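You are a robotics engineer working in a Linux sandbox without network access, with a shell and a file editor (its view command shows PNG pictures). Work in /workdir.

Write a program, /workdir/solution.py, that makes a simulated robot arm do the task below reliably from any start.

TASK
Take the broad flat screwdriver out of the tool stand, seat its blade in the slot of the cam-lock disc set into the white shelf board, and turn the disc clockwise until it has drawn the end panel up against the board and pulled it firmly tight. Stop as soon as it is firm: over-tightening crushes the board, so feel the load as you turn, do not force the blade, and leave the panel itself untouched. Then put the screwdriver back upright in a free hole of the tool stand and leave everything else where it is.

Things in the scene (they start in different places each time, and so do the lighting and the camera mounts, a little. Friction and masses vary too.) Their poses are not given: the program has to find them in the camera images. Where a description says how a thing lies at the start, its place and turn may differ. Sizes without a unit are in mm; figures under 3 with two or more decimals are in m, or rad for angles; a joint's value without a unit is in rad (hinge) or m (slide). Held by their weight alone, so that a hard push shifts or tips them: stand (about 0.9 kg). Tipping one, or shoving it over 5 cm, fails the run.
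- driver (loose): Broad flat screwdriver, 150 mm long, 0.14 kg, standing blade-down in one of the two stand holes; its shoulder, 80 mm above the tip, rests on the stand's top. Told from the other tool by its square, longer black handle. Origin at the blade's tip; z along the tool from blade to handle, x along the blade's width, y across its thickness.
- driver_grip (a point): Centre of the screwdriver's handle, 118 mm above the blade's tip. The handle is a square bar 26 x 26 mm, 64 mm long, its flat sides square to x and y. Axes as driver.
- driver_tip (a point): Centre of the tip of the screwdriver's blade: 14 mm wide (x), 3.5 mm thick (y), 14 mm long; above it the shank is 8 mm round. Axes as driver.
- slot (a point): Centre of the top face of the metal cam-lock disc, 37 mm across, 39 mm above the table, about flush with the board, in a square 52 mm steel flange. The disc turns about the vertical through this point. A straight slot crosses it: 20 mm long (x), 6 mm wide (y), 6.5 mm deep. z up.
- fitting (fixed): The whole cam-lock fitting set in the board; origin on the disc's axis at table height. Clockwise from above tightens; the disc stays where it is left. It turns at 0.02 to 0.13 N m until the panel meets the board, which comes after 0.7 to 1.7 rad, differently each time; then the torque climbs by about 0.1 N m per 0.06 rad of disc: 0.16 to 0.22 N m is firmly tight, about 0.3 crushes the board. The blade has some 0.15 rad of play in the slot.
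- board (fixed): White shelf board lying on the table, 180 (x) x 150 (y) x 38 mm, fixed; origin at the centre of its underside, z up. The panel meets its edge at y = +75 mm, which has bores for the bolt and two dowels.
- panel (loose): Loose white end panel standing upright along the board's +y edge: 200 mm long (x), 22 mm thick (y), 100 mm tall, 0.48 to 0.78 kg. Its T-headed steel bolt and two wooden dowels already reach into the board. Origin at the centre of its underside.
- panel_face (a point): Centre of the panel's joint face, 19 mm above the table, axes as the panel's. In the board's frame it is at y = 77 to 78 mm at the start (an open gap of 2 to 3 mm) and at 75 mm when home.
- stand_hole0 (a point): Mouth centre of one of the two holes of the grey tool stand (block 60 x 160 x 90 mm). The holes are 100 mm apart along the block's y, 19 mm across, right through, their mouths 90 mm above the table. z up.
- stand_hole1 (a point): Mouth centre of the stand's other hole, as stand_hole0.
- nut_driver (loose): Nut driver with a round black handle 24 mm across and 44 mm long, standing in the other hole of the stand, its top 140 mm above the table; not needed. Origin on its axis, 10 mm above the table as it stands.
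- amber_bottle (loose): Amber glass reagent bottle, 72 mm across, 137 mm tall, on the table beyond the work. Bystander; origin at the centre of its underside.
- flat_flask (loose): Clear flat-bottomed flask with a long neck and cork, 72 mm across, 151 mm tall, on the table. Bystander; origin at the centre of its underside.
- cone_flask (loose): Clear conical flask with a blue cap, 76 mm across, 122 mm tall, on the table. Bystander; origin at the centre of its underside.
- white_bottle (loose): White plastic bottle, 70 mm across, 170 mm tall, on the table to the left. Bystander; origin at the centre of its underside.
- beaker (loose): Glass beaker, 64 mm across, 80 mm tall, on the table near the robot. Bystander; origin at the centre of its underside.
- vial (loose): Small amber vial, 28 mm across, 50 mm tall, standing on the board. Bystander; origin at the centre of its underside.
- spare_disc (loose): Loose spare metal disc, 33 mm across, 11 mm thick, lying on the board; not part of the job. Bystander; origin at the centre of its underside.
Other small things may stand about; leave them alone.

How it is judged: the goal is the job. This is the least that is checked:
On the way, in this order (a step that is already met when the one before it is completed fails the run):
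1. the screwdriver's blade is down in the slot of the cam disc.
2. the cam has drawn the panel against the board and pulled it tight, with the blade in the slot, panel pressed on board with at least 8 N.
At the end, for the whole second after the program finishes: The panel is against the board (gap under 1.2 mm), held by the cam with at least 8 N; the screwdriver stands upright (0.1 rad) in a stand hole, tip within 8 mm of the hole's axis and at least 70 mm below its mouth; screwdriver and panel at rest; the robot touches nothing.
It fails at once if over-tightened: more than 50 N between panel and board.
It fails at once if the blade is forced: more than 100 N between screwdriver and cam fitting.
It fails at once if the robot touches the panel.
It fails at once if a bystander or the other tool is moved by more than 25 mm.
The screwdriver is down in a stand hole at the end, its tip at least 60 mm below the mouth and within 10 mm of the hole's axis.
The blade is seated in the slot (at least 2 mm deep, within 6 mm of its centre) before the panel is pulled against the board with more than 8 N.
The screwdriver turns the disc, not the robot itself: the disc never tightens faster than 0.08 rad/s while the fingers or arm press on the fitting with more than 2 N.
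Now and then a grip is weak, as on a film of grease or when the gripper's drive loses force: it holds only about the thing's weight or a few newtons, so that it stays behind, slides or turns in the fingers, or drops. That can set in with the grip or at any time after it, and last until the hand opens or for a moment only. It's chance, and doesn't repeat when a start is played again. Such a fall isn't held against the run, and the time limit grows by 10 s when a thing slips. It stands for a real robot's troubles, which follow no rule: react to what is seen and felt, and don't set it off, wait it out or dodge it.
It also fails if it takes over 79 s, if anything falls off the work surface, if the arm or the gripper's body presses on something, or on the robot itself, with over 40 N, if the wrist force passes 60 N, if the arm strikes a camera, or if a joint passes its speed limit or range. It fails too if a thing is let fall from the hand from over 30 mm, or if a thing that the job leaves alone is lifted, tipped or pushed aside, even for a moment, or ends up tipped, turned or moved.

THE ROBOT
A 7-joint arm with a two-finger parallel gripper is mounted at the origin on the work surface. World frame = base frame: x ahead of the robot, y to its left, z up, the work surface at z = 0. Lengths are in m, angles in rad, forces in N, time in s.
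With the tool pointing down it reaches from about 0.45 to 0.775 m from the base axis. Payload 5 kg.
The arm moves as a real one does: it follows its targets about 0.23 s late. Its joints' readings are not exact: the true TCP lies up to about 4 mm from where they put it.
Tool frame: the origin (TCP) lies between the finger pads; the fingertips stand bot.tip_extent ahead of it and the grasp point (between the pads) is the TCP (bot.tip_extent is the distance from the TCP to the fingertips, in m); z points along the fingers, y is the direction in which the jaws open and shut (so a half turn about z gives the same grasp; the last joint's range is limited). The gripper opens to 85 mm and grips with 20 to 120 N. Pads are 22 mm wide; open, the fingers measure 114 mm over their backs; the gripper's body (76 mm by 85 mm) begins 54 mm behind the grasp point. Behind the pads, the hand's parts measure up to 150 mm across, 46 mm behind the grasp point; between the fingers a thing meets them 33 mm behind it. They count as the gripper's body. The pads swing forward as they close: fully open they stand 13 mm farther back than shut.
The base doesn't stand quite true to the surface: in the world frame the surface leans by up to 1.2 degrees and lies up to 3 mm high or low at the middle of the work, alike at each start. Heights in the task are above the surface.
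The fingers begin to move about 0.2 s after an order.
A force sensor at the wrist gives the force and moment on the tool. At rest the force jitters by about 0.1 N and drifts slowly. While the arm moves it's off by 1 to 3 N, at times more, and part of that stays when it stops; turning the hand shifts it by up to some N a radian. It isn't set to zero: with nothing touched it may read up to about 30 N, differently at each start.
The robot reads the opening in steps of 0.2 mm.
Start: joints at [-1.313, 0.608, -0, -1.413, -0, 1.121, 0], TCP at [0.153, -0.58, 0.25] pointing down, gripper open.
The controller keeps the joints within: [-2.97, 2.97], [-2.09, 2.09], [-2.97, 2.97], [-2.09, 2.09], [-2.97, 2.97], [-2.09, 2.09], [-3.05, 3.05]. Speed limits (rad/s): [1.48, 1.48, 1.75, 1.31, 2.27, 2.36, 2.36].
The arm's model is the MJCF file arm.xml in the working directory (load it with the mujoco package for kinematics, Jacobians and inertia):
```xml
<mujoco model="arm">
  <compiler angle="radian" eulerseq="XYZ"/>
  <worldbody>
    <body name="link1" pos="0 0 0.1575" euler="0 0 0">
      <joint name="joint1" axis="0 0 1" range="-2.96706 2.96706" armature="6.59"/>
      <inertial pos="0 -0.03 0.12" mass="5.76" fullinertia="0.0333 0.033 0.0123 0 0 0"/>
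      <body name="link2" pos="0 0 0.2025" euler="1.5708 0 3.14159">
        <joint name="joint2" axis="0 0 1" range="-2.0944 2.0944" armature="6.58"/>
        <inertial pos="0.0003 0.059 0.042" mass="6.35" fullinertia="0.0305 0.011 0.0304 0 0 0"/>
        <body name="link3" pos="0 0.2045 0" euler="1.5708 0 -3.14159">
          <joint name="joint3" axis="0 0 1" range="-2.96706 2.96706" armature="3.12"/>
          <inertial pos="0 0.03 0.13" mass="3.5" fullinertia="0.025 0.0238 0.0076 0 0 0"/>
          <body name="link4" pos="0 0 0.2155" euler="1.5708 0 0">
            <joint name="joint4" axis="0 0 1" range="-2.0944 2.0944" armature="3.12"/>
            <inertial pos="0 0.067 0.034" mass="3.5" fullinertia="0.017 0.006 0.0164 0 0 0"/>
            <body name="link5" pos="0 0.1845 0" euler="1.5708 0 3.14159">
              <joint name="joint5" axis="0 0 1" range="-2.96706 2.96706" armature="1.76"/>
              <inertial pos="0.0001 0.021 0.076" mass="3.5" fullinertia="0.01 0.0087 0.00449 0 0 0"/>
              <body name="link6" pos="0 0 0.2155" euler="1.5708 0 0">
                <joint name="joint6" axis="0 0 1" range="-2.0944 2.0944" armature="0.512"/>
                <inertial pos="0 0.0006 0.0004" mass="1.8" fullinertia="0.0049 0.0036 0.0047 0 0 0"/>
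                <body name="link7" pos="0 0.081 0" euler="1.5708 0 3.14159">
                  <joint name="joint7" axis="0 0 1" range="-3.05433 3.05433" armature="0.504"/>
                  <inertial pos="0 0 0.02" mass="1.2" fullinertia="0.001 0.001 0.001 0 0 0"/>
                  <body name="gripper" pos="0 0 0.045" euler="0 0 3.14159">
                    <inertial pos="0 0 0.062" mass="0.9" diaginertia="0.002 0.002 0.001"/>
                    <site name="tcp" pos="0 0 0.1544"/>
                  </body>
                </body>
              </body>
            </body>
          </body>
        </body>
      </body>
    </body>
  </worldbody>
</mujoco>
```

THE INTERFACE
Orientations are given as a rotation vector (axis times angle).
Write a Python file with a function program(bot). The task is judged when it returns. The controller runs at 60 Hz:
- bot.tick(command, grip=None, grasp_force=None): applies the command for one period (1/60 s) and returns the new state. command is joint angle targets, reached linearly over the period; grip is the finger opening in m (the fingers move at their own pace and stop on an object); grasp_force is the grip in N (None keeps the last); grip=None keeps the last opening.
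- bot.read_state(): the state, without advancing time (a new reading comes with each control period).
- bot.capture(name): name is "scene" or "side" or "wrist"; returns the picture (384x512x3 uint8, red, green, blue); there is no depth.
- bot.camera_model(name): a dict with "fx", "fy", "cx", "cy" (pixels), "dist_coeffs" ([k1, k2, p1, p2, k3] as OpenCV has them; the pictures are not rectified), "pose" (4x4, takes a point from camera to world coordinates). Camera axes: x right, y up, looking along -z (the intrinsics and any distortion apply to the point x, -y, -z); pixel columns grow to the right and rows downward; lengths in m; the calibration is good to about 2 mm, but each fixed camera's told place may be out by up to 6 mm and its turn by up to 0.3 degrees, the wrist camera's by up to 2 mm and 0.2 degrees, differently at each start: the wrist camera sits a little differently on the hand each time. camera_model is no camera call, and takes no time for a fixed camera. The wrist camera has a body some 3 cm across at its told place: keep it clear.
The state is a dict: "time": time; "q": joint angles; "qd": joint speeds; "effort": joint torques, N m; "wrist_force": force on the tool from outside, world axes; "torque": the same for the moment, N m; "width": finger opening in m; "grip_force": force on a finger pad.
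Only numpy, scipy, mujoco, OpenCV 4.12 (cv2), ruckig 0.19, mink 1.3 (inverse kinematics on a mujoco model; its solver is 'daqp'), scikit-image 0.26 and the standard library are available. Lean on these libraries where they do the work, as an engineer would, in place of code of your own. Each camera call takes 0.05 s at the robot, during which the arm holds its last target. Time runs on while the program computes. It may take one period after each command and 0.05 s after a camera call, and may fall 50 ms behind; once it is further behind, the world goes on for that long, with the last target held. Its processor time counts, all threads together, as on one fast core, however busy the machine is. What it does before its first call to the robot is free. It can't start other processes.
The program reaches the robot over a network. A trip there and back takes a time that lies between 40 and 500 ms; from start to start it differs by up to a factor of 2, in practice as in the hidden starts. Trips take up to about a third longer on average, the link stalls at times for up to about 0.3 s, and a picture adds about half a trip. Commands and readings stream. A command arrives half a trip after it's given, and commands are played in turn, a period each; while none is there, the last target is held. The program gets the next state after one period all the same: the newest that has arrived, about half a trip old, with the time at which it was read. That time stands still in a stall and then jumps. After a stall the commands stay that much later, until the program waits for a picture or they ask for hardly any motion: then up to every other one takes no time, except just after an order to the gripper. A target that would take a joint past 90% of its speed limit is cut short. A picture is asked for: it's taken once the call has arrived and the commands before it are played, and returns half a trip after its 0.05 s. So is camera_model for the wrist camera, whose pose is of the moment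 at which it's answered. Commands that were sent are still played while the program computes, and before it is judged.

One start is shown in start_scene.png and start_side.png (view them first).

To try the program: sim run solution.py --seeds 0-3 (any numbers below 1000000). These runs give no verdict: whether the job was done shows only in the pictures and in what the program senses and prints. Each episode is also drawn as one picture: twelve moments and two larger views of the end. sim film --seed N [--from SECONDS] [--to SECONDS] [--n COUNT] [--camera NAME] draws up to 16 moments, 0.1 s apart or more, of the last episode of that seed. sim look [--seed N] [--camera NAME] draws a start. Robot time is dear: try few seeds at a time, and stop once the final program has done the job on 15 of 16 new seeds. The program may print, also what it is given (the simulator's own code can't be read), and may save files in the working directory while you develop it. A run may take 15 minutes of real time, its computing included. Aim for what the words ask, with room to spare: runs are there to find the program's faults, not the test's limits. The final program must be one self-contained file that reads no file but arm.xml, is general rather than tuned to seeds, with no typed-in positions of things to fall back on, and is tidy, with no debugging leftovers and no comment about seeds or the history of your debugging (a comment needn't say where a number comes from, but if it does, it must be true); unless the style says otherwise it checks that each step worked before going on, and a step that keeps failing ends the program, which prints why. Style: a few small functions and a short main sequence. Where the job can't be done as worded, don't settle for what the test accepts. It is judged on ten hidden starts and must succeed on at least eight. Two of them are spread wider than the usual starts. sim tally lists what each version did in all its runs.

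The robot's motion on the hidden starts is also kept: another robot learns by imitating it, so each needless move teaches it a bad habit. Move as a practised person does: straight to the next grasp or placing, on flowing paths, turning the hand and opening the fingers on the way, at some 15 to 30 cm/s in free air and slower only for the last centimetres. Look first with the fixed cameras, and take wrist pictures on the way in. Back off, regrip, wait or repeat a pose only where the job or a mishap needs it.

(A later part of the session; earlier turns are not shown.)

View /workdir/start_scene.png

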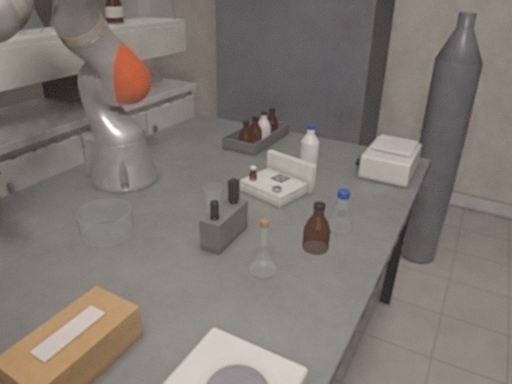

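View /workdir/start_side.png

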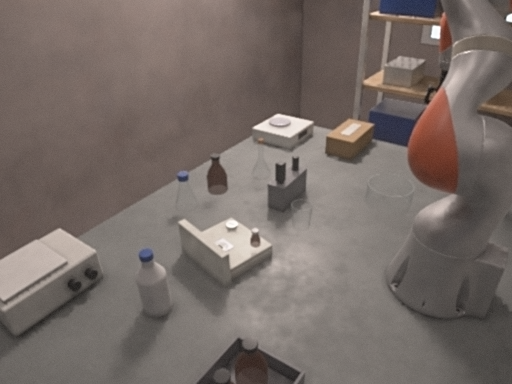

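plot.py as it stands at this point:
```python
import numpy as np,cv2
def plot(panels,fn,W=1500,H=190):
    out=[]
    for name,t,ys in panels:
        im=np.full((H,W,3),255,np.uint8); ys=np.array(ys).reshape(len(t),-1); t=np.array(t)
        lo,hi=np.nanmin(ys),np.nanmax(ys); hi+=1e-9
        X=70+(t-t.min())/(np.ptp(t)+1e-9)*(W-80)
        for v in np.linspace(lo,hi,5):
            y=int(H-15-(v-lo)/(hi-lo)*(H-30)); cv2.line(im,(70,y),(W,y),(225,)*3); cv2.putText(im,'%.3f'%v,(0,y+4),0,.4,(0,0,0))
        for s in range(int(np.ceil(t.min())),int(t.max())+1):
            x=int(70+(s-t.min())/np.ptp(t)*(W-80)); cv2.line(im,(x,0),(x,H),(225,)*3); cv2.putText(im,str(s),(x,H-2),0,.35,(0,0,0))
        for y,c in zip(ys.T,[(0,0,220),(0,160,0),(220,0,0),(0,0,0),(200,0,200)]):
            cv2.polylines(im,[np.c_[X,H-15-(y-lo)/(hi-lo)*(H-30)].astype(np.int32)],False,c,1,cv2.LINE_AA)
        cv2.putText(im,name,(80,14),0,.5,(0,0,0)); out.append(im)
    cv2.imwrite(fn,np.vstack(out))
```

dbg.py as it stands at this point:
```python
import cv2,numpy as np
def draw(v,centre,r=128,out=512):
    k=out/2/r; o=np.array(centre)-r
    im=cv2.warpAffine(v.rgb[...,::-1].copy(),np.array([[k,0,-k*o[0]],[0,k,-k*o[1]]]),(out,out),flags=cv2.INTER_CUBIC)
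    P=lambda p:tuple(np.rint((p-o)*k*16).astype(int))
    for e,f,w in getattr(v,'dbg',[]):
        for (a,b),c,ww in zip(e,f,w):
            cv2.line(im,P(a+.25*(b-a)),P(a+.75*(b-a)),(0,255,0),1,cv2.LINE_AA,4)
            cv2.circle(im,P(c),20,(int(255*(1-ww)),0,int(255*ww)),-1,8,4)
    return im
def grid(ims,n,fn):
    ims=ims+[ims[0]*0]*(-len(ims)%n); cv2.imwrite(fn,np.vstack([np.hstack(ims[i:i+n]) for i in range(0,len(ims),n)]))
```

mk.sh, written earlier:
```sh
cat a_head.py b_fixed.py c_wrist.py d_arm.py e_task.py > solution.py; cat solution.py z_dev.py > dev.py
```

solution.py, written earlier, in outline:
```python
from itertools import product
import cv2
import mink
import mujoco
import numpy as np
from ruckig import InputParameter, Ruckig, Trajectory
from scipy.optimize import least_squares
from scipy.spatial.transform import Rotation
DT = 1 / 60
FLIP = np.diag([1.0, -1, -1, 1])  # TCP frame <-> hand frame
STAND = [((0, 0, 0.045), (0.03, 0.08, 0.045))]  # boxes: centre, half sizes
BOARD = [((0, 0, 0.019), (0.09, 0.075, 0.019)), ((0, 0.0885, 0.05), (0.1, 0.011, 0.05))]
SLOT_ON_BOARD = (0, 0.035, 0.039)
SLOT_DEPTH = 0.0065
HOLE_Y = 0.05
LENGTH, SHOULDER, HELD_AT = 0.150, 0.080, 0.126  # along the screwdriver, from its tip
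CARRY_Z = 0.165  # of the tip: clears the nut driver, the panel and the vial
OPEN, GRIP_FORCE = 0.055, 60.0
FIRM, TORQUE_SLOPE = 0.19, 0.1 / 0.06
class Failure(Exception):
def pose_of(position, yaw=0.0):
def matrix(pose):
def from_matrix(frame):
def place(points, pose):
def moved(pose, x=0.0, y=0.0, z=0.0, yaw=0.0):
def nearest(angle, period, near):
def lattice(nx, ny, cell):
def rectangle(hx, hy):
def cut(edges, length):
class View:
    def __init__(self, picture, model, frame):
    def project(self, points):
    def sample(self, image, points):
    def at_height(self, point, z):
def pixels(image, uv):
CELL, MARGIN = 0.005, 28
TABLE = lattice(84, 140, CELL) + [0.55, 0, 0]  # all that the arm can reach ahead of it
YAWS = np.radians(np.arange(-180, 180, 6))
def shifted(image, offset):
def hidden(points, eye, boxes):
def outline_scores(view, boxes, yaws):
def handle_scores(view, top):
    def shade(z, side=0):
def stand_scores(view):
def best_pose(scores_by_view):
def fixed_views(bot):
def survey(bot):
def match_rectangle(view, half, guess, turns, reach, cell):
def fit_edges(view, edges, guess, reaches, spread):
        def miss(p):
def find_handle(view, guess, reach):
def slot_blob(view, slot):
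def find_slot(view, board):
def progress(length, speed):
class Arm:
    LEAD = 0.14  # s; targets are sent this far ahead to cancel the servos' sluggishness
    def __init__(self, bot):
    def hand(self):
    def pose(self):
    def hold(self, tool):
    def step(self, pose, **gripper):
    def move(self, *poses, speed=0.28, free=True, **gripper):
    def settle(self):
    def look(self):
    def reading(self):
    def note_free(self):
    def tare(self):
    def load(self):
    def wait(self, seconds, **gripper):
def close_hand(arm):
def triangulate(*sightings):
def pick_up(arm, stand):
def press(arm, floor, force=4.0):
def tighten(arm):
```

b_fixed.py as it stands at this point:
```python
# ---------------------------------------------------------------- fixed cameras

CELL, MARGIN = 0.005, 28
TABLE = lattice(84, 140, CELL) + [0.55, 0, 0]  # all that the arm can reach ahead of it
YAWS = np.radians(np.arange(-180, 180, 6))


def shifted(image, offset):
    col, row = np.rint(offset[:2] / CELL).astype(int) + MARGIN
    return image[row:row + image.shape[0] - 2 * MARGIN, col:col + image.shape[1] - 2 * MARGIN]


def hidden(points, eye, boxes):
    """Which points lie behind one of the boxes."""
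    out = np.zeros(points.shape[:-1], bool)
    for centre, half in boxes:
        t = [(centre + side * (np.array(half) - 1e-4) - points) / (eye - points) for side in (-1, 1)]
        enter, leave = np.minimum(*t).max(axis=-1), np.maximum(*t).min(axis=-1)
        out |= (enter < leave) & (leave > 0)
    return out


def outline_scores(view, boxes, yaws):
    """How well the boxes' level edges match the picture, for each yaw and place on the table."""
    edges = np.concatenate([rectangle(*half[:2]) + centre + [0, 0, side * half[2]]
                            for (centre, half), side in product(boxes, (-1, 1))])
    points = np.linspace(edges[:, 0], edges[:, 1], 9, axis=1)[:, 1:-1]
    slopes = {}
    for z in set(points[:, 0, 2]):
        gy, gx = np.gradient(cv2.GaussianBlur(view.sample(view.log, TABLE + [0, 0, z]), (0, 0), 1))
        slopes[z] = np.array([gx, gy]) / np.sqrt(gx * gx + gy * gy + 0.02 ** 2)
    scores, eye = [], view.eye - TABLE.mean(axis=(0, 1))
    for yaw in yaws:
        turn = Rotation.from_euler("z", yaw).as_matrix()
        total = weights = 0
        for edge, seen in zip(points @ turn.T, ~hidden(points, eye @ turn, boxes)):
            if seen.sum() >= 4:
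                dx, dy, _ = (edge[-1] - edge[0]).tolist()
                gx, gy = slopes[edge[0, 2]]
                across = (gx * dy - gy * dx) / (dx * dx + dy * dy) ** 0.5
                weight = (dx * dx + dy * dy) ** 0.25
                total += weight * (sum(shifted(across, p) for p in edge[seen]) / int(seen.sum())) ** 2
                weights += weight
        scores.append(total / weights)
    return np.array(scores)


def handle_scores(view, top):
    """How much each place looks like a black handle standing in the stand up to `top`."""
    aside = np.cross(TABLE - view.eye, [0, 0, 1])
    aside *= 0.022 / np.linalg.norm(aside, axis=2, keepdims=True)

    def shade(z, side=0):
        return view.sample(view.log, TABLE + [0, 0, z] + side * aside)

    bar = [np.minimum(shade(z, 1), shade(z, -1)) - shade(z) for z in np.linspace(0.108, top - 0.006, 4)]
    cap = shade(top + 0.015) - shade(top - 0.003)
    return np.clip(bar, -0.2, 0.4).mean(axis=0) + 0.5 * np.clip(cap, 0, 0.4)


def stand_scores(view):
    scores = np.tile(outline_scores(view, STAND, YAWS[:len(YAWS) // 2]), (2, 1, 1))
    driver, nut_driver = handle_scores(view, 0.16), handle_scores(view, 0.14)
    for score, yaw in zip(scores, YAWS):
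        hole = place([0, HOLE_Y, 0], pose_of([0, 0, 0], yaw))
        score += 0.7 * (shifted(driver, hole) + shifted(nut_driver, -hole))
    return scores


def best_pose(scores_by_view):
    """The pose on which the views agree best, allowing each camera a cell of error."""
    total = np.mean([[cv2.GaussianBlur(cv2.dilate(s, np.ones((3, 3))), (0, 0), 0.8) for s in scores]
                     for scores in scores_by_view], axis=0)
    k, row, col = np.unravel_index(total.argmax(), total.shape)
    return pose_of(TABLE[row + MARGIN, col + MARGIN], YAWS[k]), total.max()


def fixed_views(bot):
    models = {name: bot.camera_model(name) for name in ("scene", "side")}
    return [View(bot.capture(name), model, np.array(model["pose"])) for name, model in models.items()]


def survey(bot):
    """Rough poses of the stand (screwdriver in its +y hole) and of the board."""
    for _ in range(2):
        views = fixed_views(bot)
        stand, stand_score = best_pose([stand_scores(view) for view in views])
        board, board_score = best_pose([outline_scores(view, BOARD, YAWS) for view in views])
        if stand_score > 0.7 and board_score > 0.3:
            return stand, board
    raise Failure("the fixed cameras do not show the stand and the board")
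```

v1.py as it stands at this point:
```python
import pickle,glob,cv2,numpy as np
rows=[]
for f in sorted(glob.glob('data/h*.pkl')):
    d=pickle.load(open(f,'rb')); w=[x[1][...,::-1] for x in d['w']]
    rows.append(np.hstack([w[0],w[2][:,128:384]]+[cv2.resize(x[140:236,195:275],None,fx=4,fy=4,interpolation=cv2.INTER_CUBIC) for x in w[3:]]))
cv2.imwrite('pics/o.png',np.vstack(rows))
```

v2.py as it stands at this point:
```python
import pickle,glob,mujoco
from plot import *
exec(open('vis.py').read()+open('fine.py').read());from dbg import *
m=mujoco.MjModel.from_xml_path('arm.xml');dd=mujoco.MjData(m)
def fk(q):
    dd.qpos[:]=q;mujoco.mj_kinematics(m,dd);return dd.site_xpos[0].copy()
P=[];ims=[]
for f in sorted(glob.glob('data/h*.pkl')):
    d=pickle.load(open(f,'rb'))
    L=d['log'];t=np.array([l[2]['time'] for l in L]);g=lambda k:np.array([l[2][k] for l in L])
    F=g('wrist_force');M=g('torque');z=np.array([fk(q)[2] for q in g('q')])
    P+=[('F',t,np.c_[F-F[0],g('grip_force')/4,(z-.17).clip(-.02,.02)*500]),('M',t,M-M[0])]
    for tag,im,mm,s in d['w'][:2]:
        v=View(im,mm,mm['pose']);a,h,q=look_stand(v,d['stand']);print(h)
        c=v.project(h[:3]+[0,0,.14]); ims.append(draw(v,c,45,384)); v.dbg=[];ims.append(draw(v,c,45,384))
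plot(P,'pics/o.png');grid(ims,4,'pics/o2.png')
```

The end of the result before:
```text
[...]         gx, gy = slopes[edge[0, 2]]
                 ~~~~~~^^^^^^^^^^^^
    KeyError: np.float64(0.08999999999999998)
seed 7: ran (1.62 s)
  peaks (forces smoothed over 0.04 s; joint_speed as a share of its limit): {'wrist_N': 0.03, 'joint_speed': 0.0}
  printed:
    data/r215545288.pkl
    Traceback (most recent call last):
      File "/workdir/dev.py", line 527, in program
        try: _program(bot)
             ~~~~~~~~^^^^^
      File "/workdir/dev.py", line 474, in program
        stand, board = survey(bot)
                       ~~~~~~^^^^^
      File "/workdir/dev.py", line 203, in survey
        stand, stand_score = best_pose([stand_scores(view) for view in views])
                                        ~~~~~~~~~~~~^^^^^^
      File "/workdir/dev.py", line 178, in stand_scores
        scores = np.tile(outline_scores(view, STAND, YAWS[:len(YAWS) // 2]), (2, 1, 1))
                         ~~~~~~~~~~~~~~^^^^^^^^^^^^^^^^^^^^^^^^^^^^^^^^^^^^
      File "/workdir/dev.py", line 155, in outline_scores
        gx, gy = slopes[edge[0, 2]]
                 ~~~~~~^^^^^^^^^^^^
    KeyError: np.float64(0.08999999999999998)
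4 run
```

```bash
cd /workdir; rm data/r*.pkl; python - <<'E'
s=open('b_fixed.py').read()
s=s.replace("slopes[z] =","slopes[round(z, 4)] =").replace("slopes[edge[0, 2]]","slopes[round(edge[0, 2], 4)]")
open('b_fixed.py','w').write(s)
E
sh mk.sh; cat > fake.py <<'E'
import pickle,glob,numpy as np,time
import solution as S
d=pickle.load(open(sorted(glob.glob('data/h*.pkl'))[3],'rb'))
class B:
    tip_extent=.019
    def __init__(s): s.q=np.array([-1.313,.6078,0,-1.4132,0,1.1206,0]);s.t=0;s.k=0;s.g=.085;s.pq=s.q;s.vmax=0
    def read_state(s): return dict(time=s.t,q=s.q,qd=s.q*0,wrist_force=np.zeros(3),torque=np.zeros(3),width=max(s.g,.026),grip_force=60*(s.g<.026))
    def tick(s,q,grip=None,grasp_force=None):
        s.q=s.q+(q-s.q)*.1;s.t+=1/60;s.g=s.g if grip is None else grip;s.vmax=np.maximum(s.vmax,abs(q-s.pq)*60);s.pq=q;return s.read_state()
    def capture(s,n):
        if n!='wrist':return d[n]
        s.k+=1;return d['w'][[0,1,3,3,2,0,0,0,0,0][s.k-1]][1]
    def camera_model(s,n):
        if n!='wrist':return d[n+'_m']
        return pickle.load(open(sorted(glob.glob('data/f*'))[0],'rb'))['wrist_m']
b=B();t=time.process_time()
fs=S.find_slot
def f(v,bd):
    r=fs(v,bd);return S.pose_of(S.place(S.SLOT_ON_BOARD,bd)) if r is None else r
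S.find_slot=f
S.program(b);print(b.t,time.process_time()-t,b.vmax)
E
python fake.py
```

```text
handle [ 0.53221281 -0.32025818  0.159      -0.34724923  0.          0.        ] 0.9769949913024902 0.18831360340118408
near [ 0.53201037 -0.30692743  0.159      -0.91812309  0.          0.        ] 0.67146235704422 0.1252771019935608 tri [ 0.53996201 -0.32090211  0.17805165]
True 0.026
tool [ 0.00747416  0.         -0.10731389  0.         -0.          0.        ]
board [ 0.59231763  0.07638917  0.04787322 -0.15184381 -0.04512157  0.00759777] 0.25443816 [ 0.59164095  0.08766296  0.04787322 -0.142303    0.          0.        ] False
slot [0.62099831 0.09496563 0.039      0.59075992 0.         0.        ] False
depth False 0.011701496109308512
turned 2.300000000022135 peak [0. 0. 0. 0. 0. 0.] rest [0. 0. 0. 0. 0. 0.] dz -0.0016730000000000148
22.89999999999998 2.0208302650000003 [5.31820772e-01 3.52962482e-01 7.19148727e-10 3.58616163e-01
 3.03032980e-06 5.60892390e-01 5.37828261e+00]
```

```bash
cd /workdir; sim run dev.py --seeds 4-7
cat > v1.py <<'E'
import pickle,glob,cv2,numpy as np,sys
rows=[]
for f in sorted(glob.glob('data/r*.pkl'))[-int(sys.argv[1]):]:
    d=pickle.load(open(f,'rb')); w=[x['im'][:,96:400,::-1].copy() for x in d['w']][:6]
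    w+=[w[0]*0]*(6-len(w)); cv2.putText(w[0],f[-10:-4],(5,20),0,.7,(0,255,255),2)
    rows.append(np.hstack(w))
cv2.imwrite('pics/o.png',np.vstack(rows))
E
python v1.py 4
cat > v2.py <<'E'
import pickle,glob,sys,mujoco
from plot import *
import solution as S
m=mujoco.MjModel.from_xml_path('arm.xml');dd=mujoco.MjData(m)
def fk(q):
    dd.qpos[:]=q;mujoco.mj_kinematics(m,dd);T=np.eye(4);T[:3,3]=dd.site_xpos[0];T[:3,:3]=dd.site_xmat[0].reshape(3,3);return T@S.FLIP
def load(f):
    d=pickle.load(open(f,'rb'));L=d['log'];g=lambda k:np.array([l[2][k] for l in L]);t=g('time')
    H=np.array([fk(q) for q in g('q')]);P=np.array([S.from_matrix(h@S.matrix(l[1])) for h,l in zip(H,L)])
    W=np.c_[g('wrist_force'),g('torque')];Ld=np.array([w-np.r_[h[:2,0],1]@l[3] for w,h,l in zip(W,H,L)])
    return d,t,g,H,P,W,Ld,np.array([l[0] for l in L])
if __name__=='__main__':
  Pn=[]
  fs=sorted(glob.glob('data/r*.pkl'))
  for f in (fs[-int(sys.argv[1]):] if len(sys.argv[1])<3 else [x for x in fs if any(a in x for a in sys.argv[1:])]):
    d,t,g,H,P,W,Ld,T=load(f)
    k=np.where((P[:,2]<.05)&(P[:,2]>.02)&np.array([l[3].any() for l in d['log']])&(np.linalg.norm(P[:,:2]-P[-1,:2],axis=1)>.05))[0]
    if not len(k):continue
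    k=np.arange(k[0],k[-1]);n=f[-10:-4]
    Pn+=[(n+' Mz, -yaw/10',t[k],np.c_[Ld[k,5],(P[k[0],3]-P[k,3])/10]),('F, lat from M',t[k],np.c_[Ld[k,:3],Ld[k,4]/-.28,Ld[k,3]/.28].clip(-15,30)),('xyz mm, width',t[k],np.c_[(P[k,:3]-P[k[len(k)//3],:3]),g('width')[k]-.026].clip(-.005,.005)*1000)]
  plot(Pn,'pics/o2.png',H=150)
E
python v2.py 4
```

View /workdir/pics/o.png

View /workdir/pics/o2.png

```text
seed 4: ran (18.83 s, 0.75 s of it while the program computed)
  peaks (forces smoothed over 0.04 s; joint_speed as a share of its limit): {'wrist_N': 13.0, 'joint_speed': 0.53}
  printed:
    data/r215590091.pkl
    handle [ 0.5223 -0.1563  0.159   0.3345  0.      0.    ] 0.9663821458816528 0.22430968284606934
    near [ 0.52   -0.1571  0.159   0.3345  0.      0.    ] 0.9732651710510254 0.2411515712738037 tri [ 0.5236 -0.1566  0.1639]
    True 0.025344
    tool [ 0.001  -0.     -0.1212 -0.      0.      0.    ]
    board [ 0.6796  0.0571  0.0343 -0.2984  0.0174 -0.0108] 0.8550991 [ 0.6794  0.0571  0.0343 -0.3471  0.      0.    ] True
    slot [ 0.6795  0.0575  0.0343 -0.3496  0.      0.    ] True
    depth True 0.001293692817117345
seed 5: ran (18.52 s, 0.6 s of it while the program computed)
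  peaks (forces smoothed over 0.04 s; joint_speed as a share of its limit): {'wrist_N': 22.2, 'joint_speed': 0.33}
  printed:
    data/r215590222.pkl
    handle [ 0.5445 -0.3256  0.159  -0.3272  0.      0.    ] 0.9839882850646973 0.2279454469680786
    near [ 0.5396 -0.3236  0.159  -0.3272  0.      0.    ] 0.9269912242889404 0.1673719882965088 tri [ 0.5465 -0.3279  0.1698]
    True 0.025344
    tool [ 0.0026 -0.     -0.1153 -0.      0.      0.    ]
    board [ 0.6226  0.0991  0.0319 -0.1522 -0.0473 -0.0432] 0.77478194 [ 0.6217  0.1001  0.0319 -0.253   0.      0.    ] True
    slot [ 0.6214  0.1002  0.0319 -0.2662  0.      0.    ] True
    depth True -0.0037203761888418632
seed 6: ran (19.61 s, 0.67 s of it while the program computed)
  peaks (forces smoothed over 0.04 s; joint_speed as a share of its limit): {'wrist_N': 4.32, 'joint_speed': 0.37}
  printed:
    data/r215590762.pkl
    handle [ 0.5269 -0.3261  0.159   0.4905  0.      0.    ] 0.9632153511047363 0.2609655261039734
    near [ 0.5245 -0.3267  0.159   0.5105  0.      0.    ] 0.9159144759178162 0.24930626153945923 tri [ 0.5282 -0.3259  0.1641]
    True 0.025344
    tool [ 0.0012 -0.     -0.1211 -0.      0.      0.    ]
    board [ 0.5898  0.1666  0.0364 -0.0926  0.0048 -0.0164] 0.7646148 [ 0.5905  0.1665  0.0364 -0.1963  0.      0.    ] True
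    slot [ 0.5905  0.1672  0.0364 -0.1852  0.      0.    ] True
    depth True 0.0009466758336385897
seed 7: ran (27.57 s, 0.58 s of it while the program computed)
  peaks (forces smoothed over 0.04 s; joint_speed as a share of its limit): {'wrist_N': 16.54, 'joint_speed': 0.72}
  printed:
    data/r215590764.pkl
    handle [ 0.5032 -0.3076  0.159   0.0469  0.      0.    ] 0.9026721119880676 0.23321884870529175
    near [ 0.4976 -0.3073  0.159   0.0669  0.      0.    ] 0.9373493790626526 0.383855938911438 tri [ 0.506  -0.3089  0.1702]
    True 0.025344
    tool [ 0.0026 -0.     -0.115   0.      0.      0.    ]
    board [ 0.6127  0.1235  0.0391 -0.1933 -0.0119 -0.0023] 0.8277448 [ 0.6138  0.1235  0.0391 -0.2407  0.      0.    ] True
    slot [ 0.6138  0.1245  0.0391 -0.238   0.      0.    ] True
    depth True 0.003108345383890661
    turned 1.7700061829667104 peak [ 1.9794  3.0606  6.3542  0.2027 -0.0504  0.1662] rest [ 2.71    2.3281  5.5246  0.1152 -0.3528  0.0103] dz -0.0003478275666821892
seed 4 drawn, picture: /workdir/pics/film_36_4.png
seed 5 drawn, picture: /workdir/pics/film_36_5.png
seed 6 drawn, picture: /workdir/pics/film_36_6.png
seed 7 drawn, picture: /workdir/pics/film_36_7.png
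4 run
```

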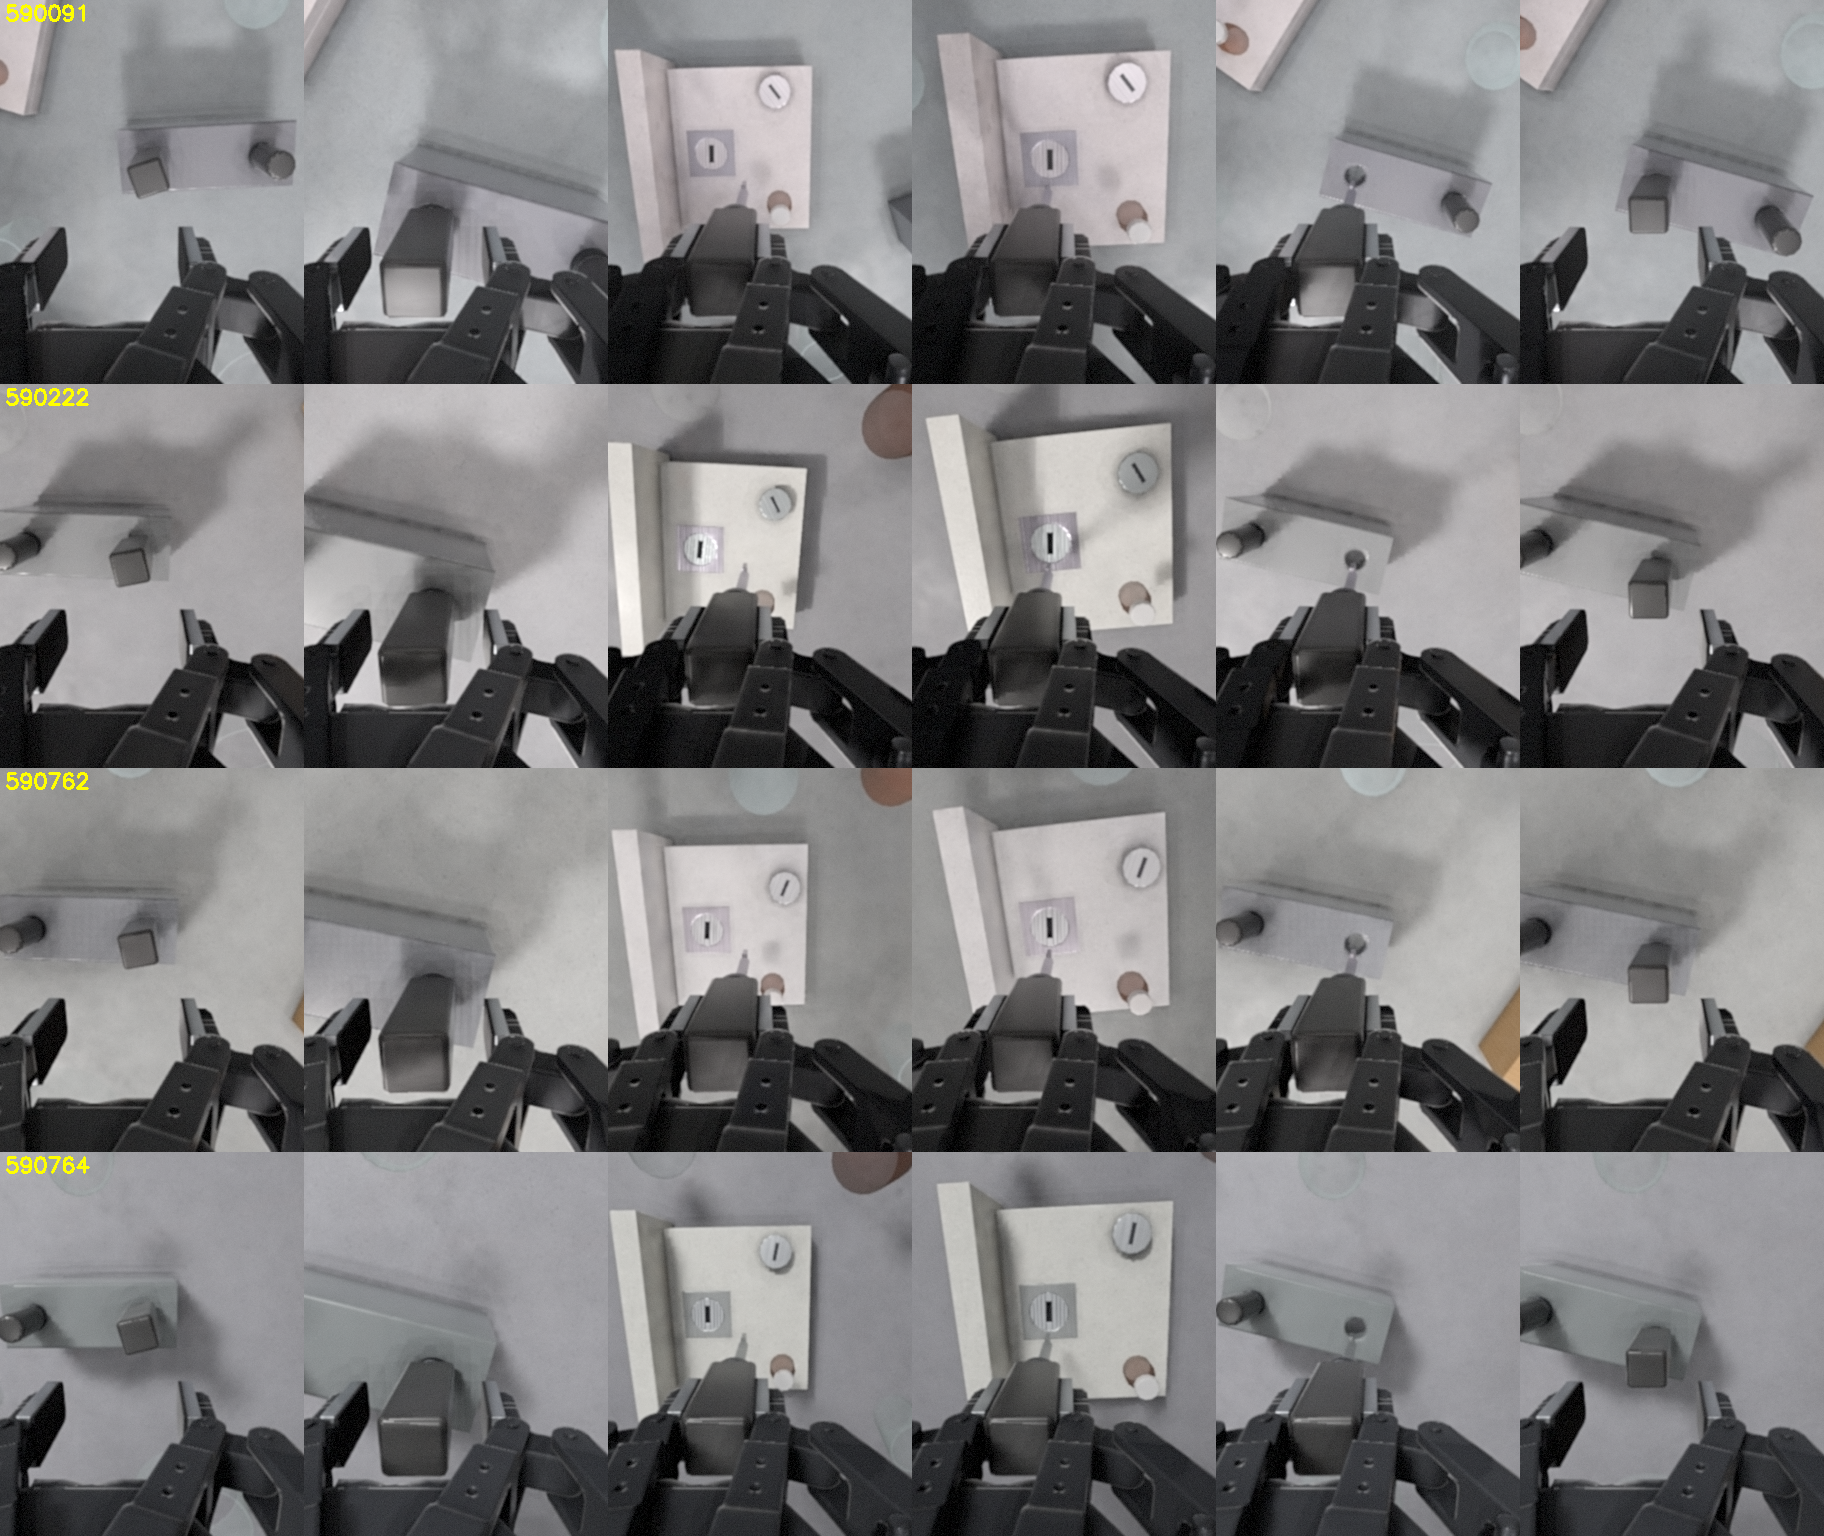

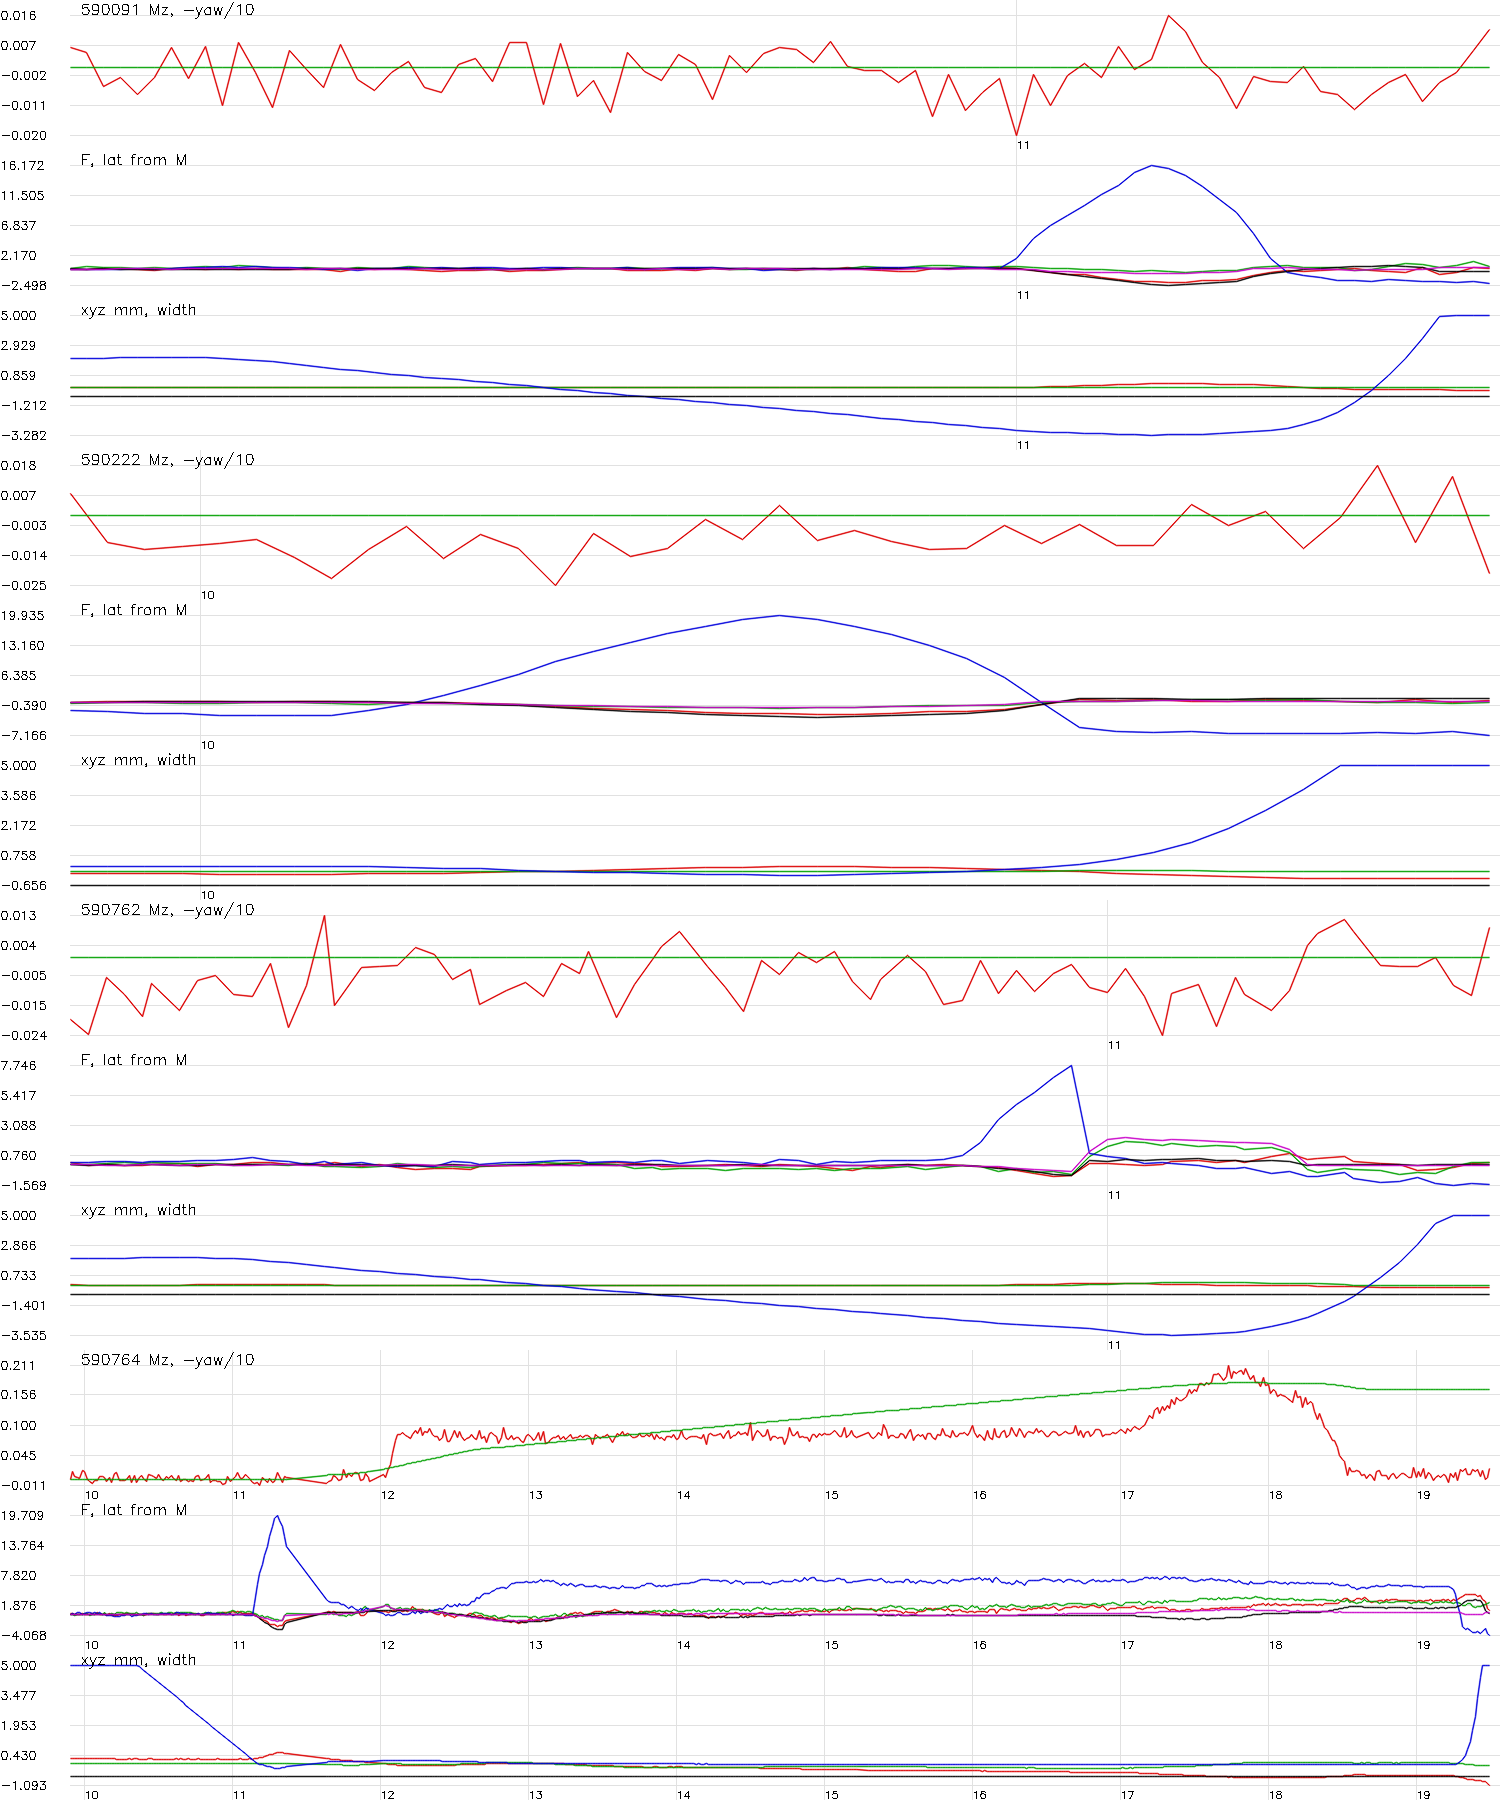

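```bash
cd /workdir; cat > t5.py <<'E'
import pickle,glob
from solution import *
from dbg import *
ims=[]
for f in sorted(glob.glob('data/r*.pkl')):
    d=pickle.load(open(f,'rb'));V=[View(w['im'],w['m'],w['frame']) for w in d['w']]
    g=lambda v,c,r,k:np.clip(draw(v,c,r,450)*k,0,255).astype(np.uint8)
    ims+=[g(V[1],(210,260),70,1.4),g(V[2],(230,200),28,1.),g(V[2],(215,250),80,1.8),g(V[4],(232,190),28,1.2)]
grid(ims,4,'pics/o.png')
E
python t5.py
```

View /workdir/pics/o.png

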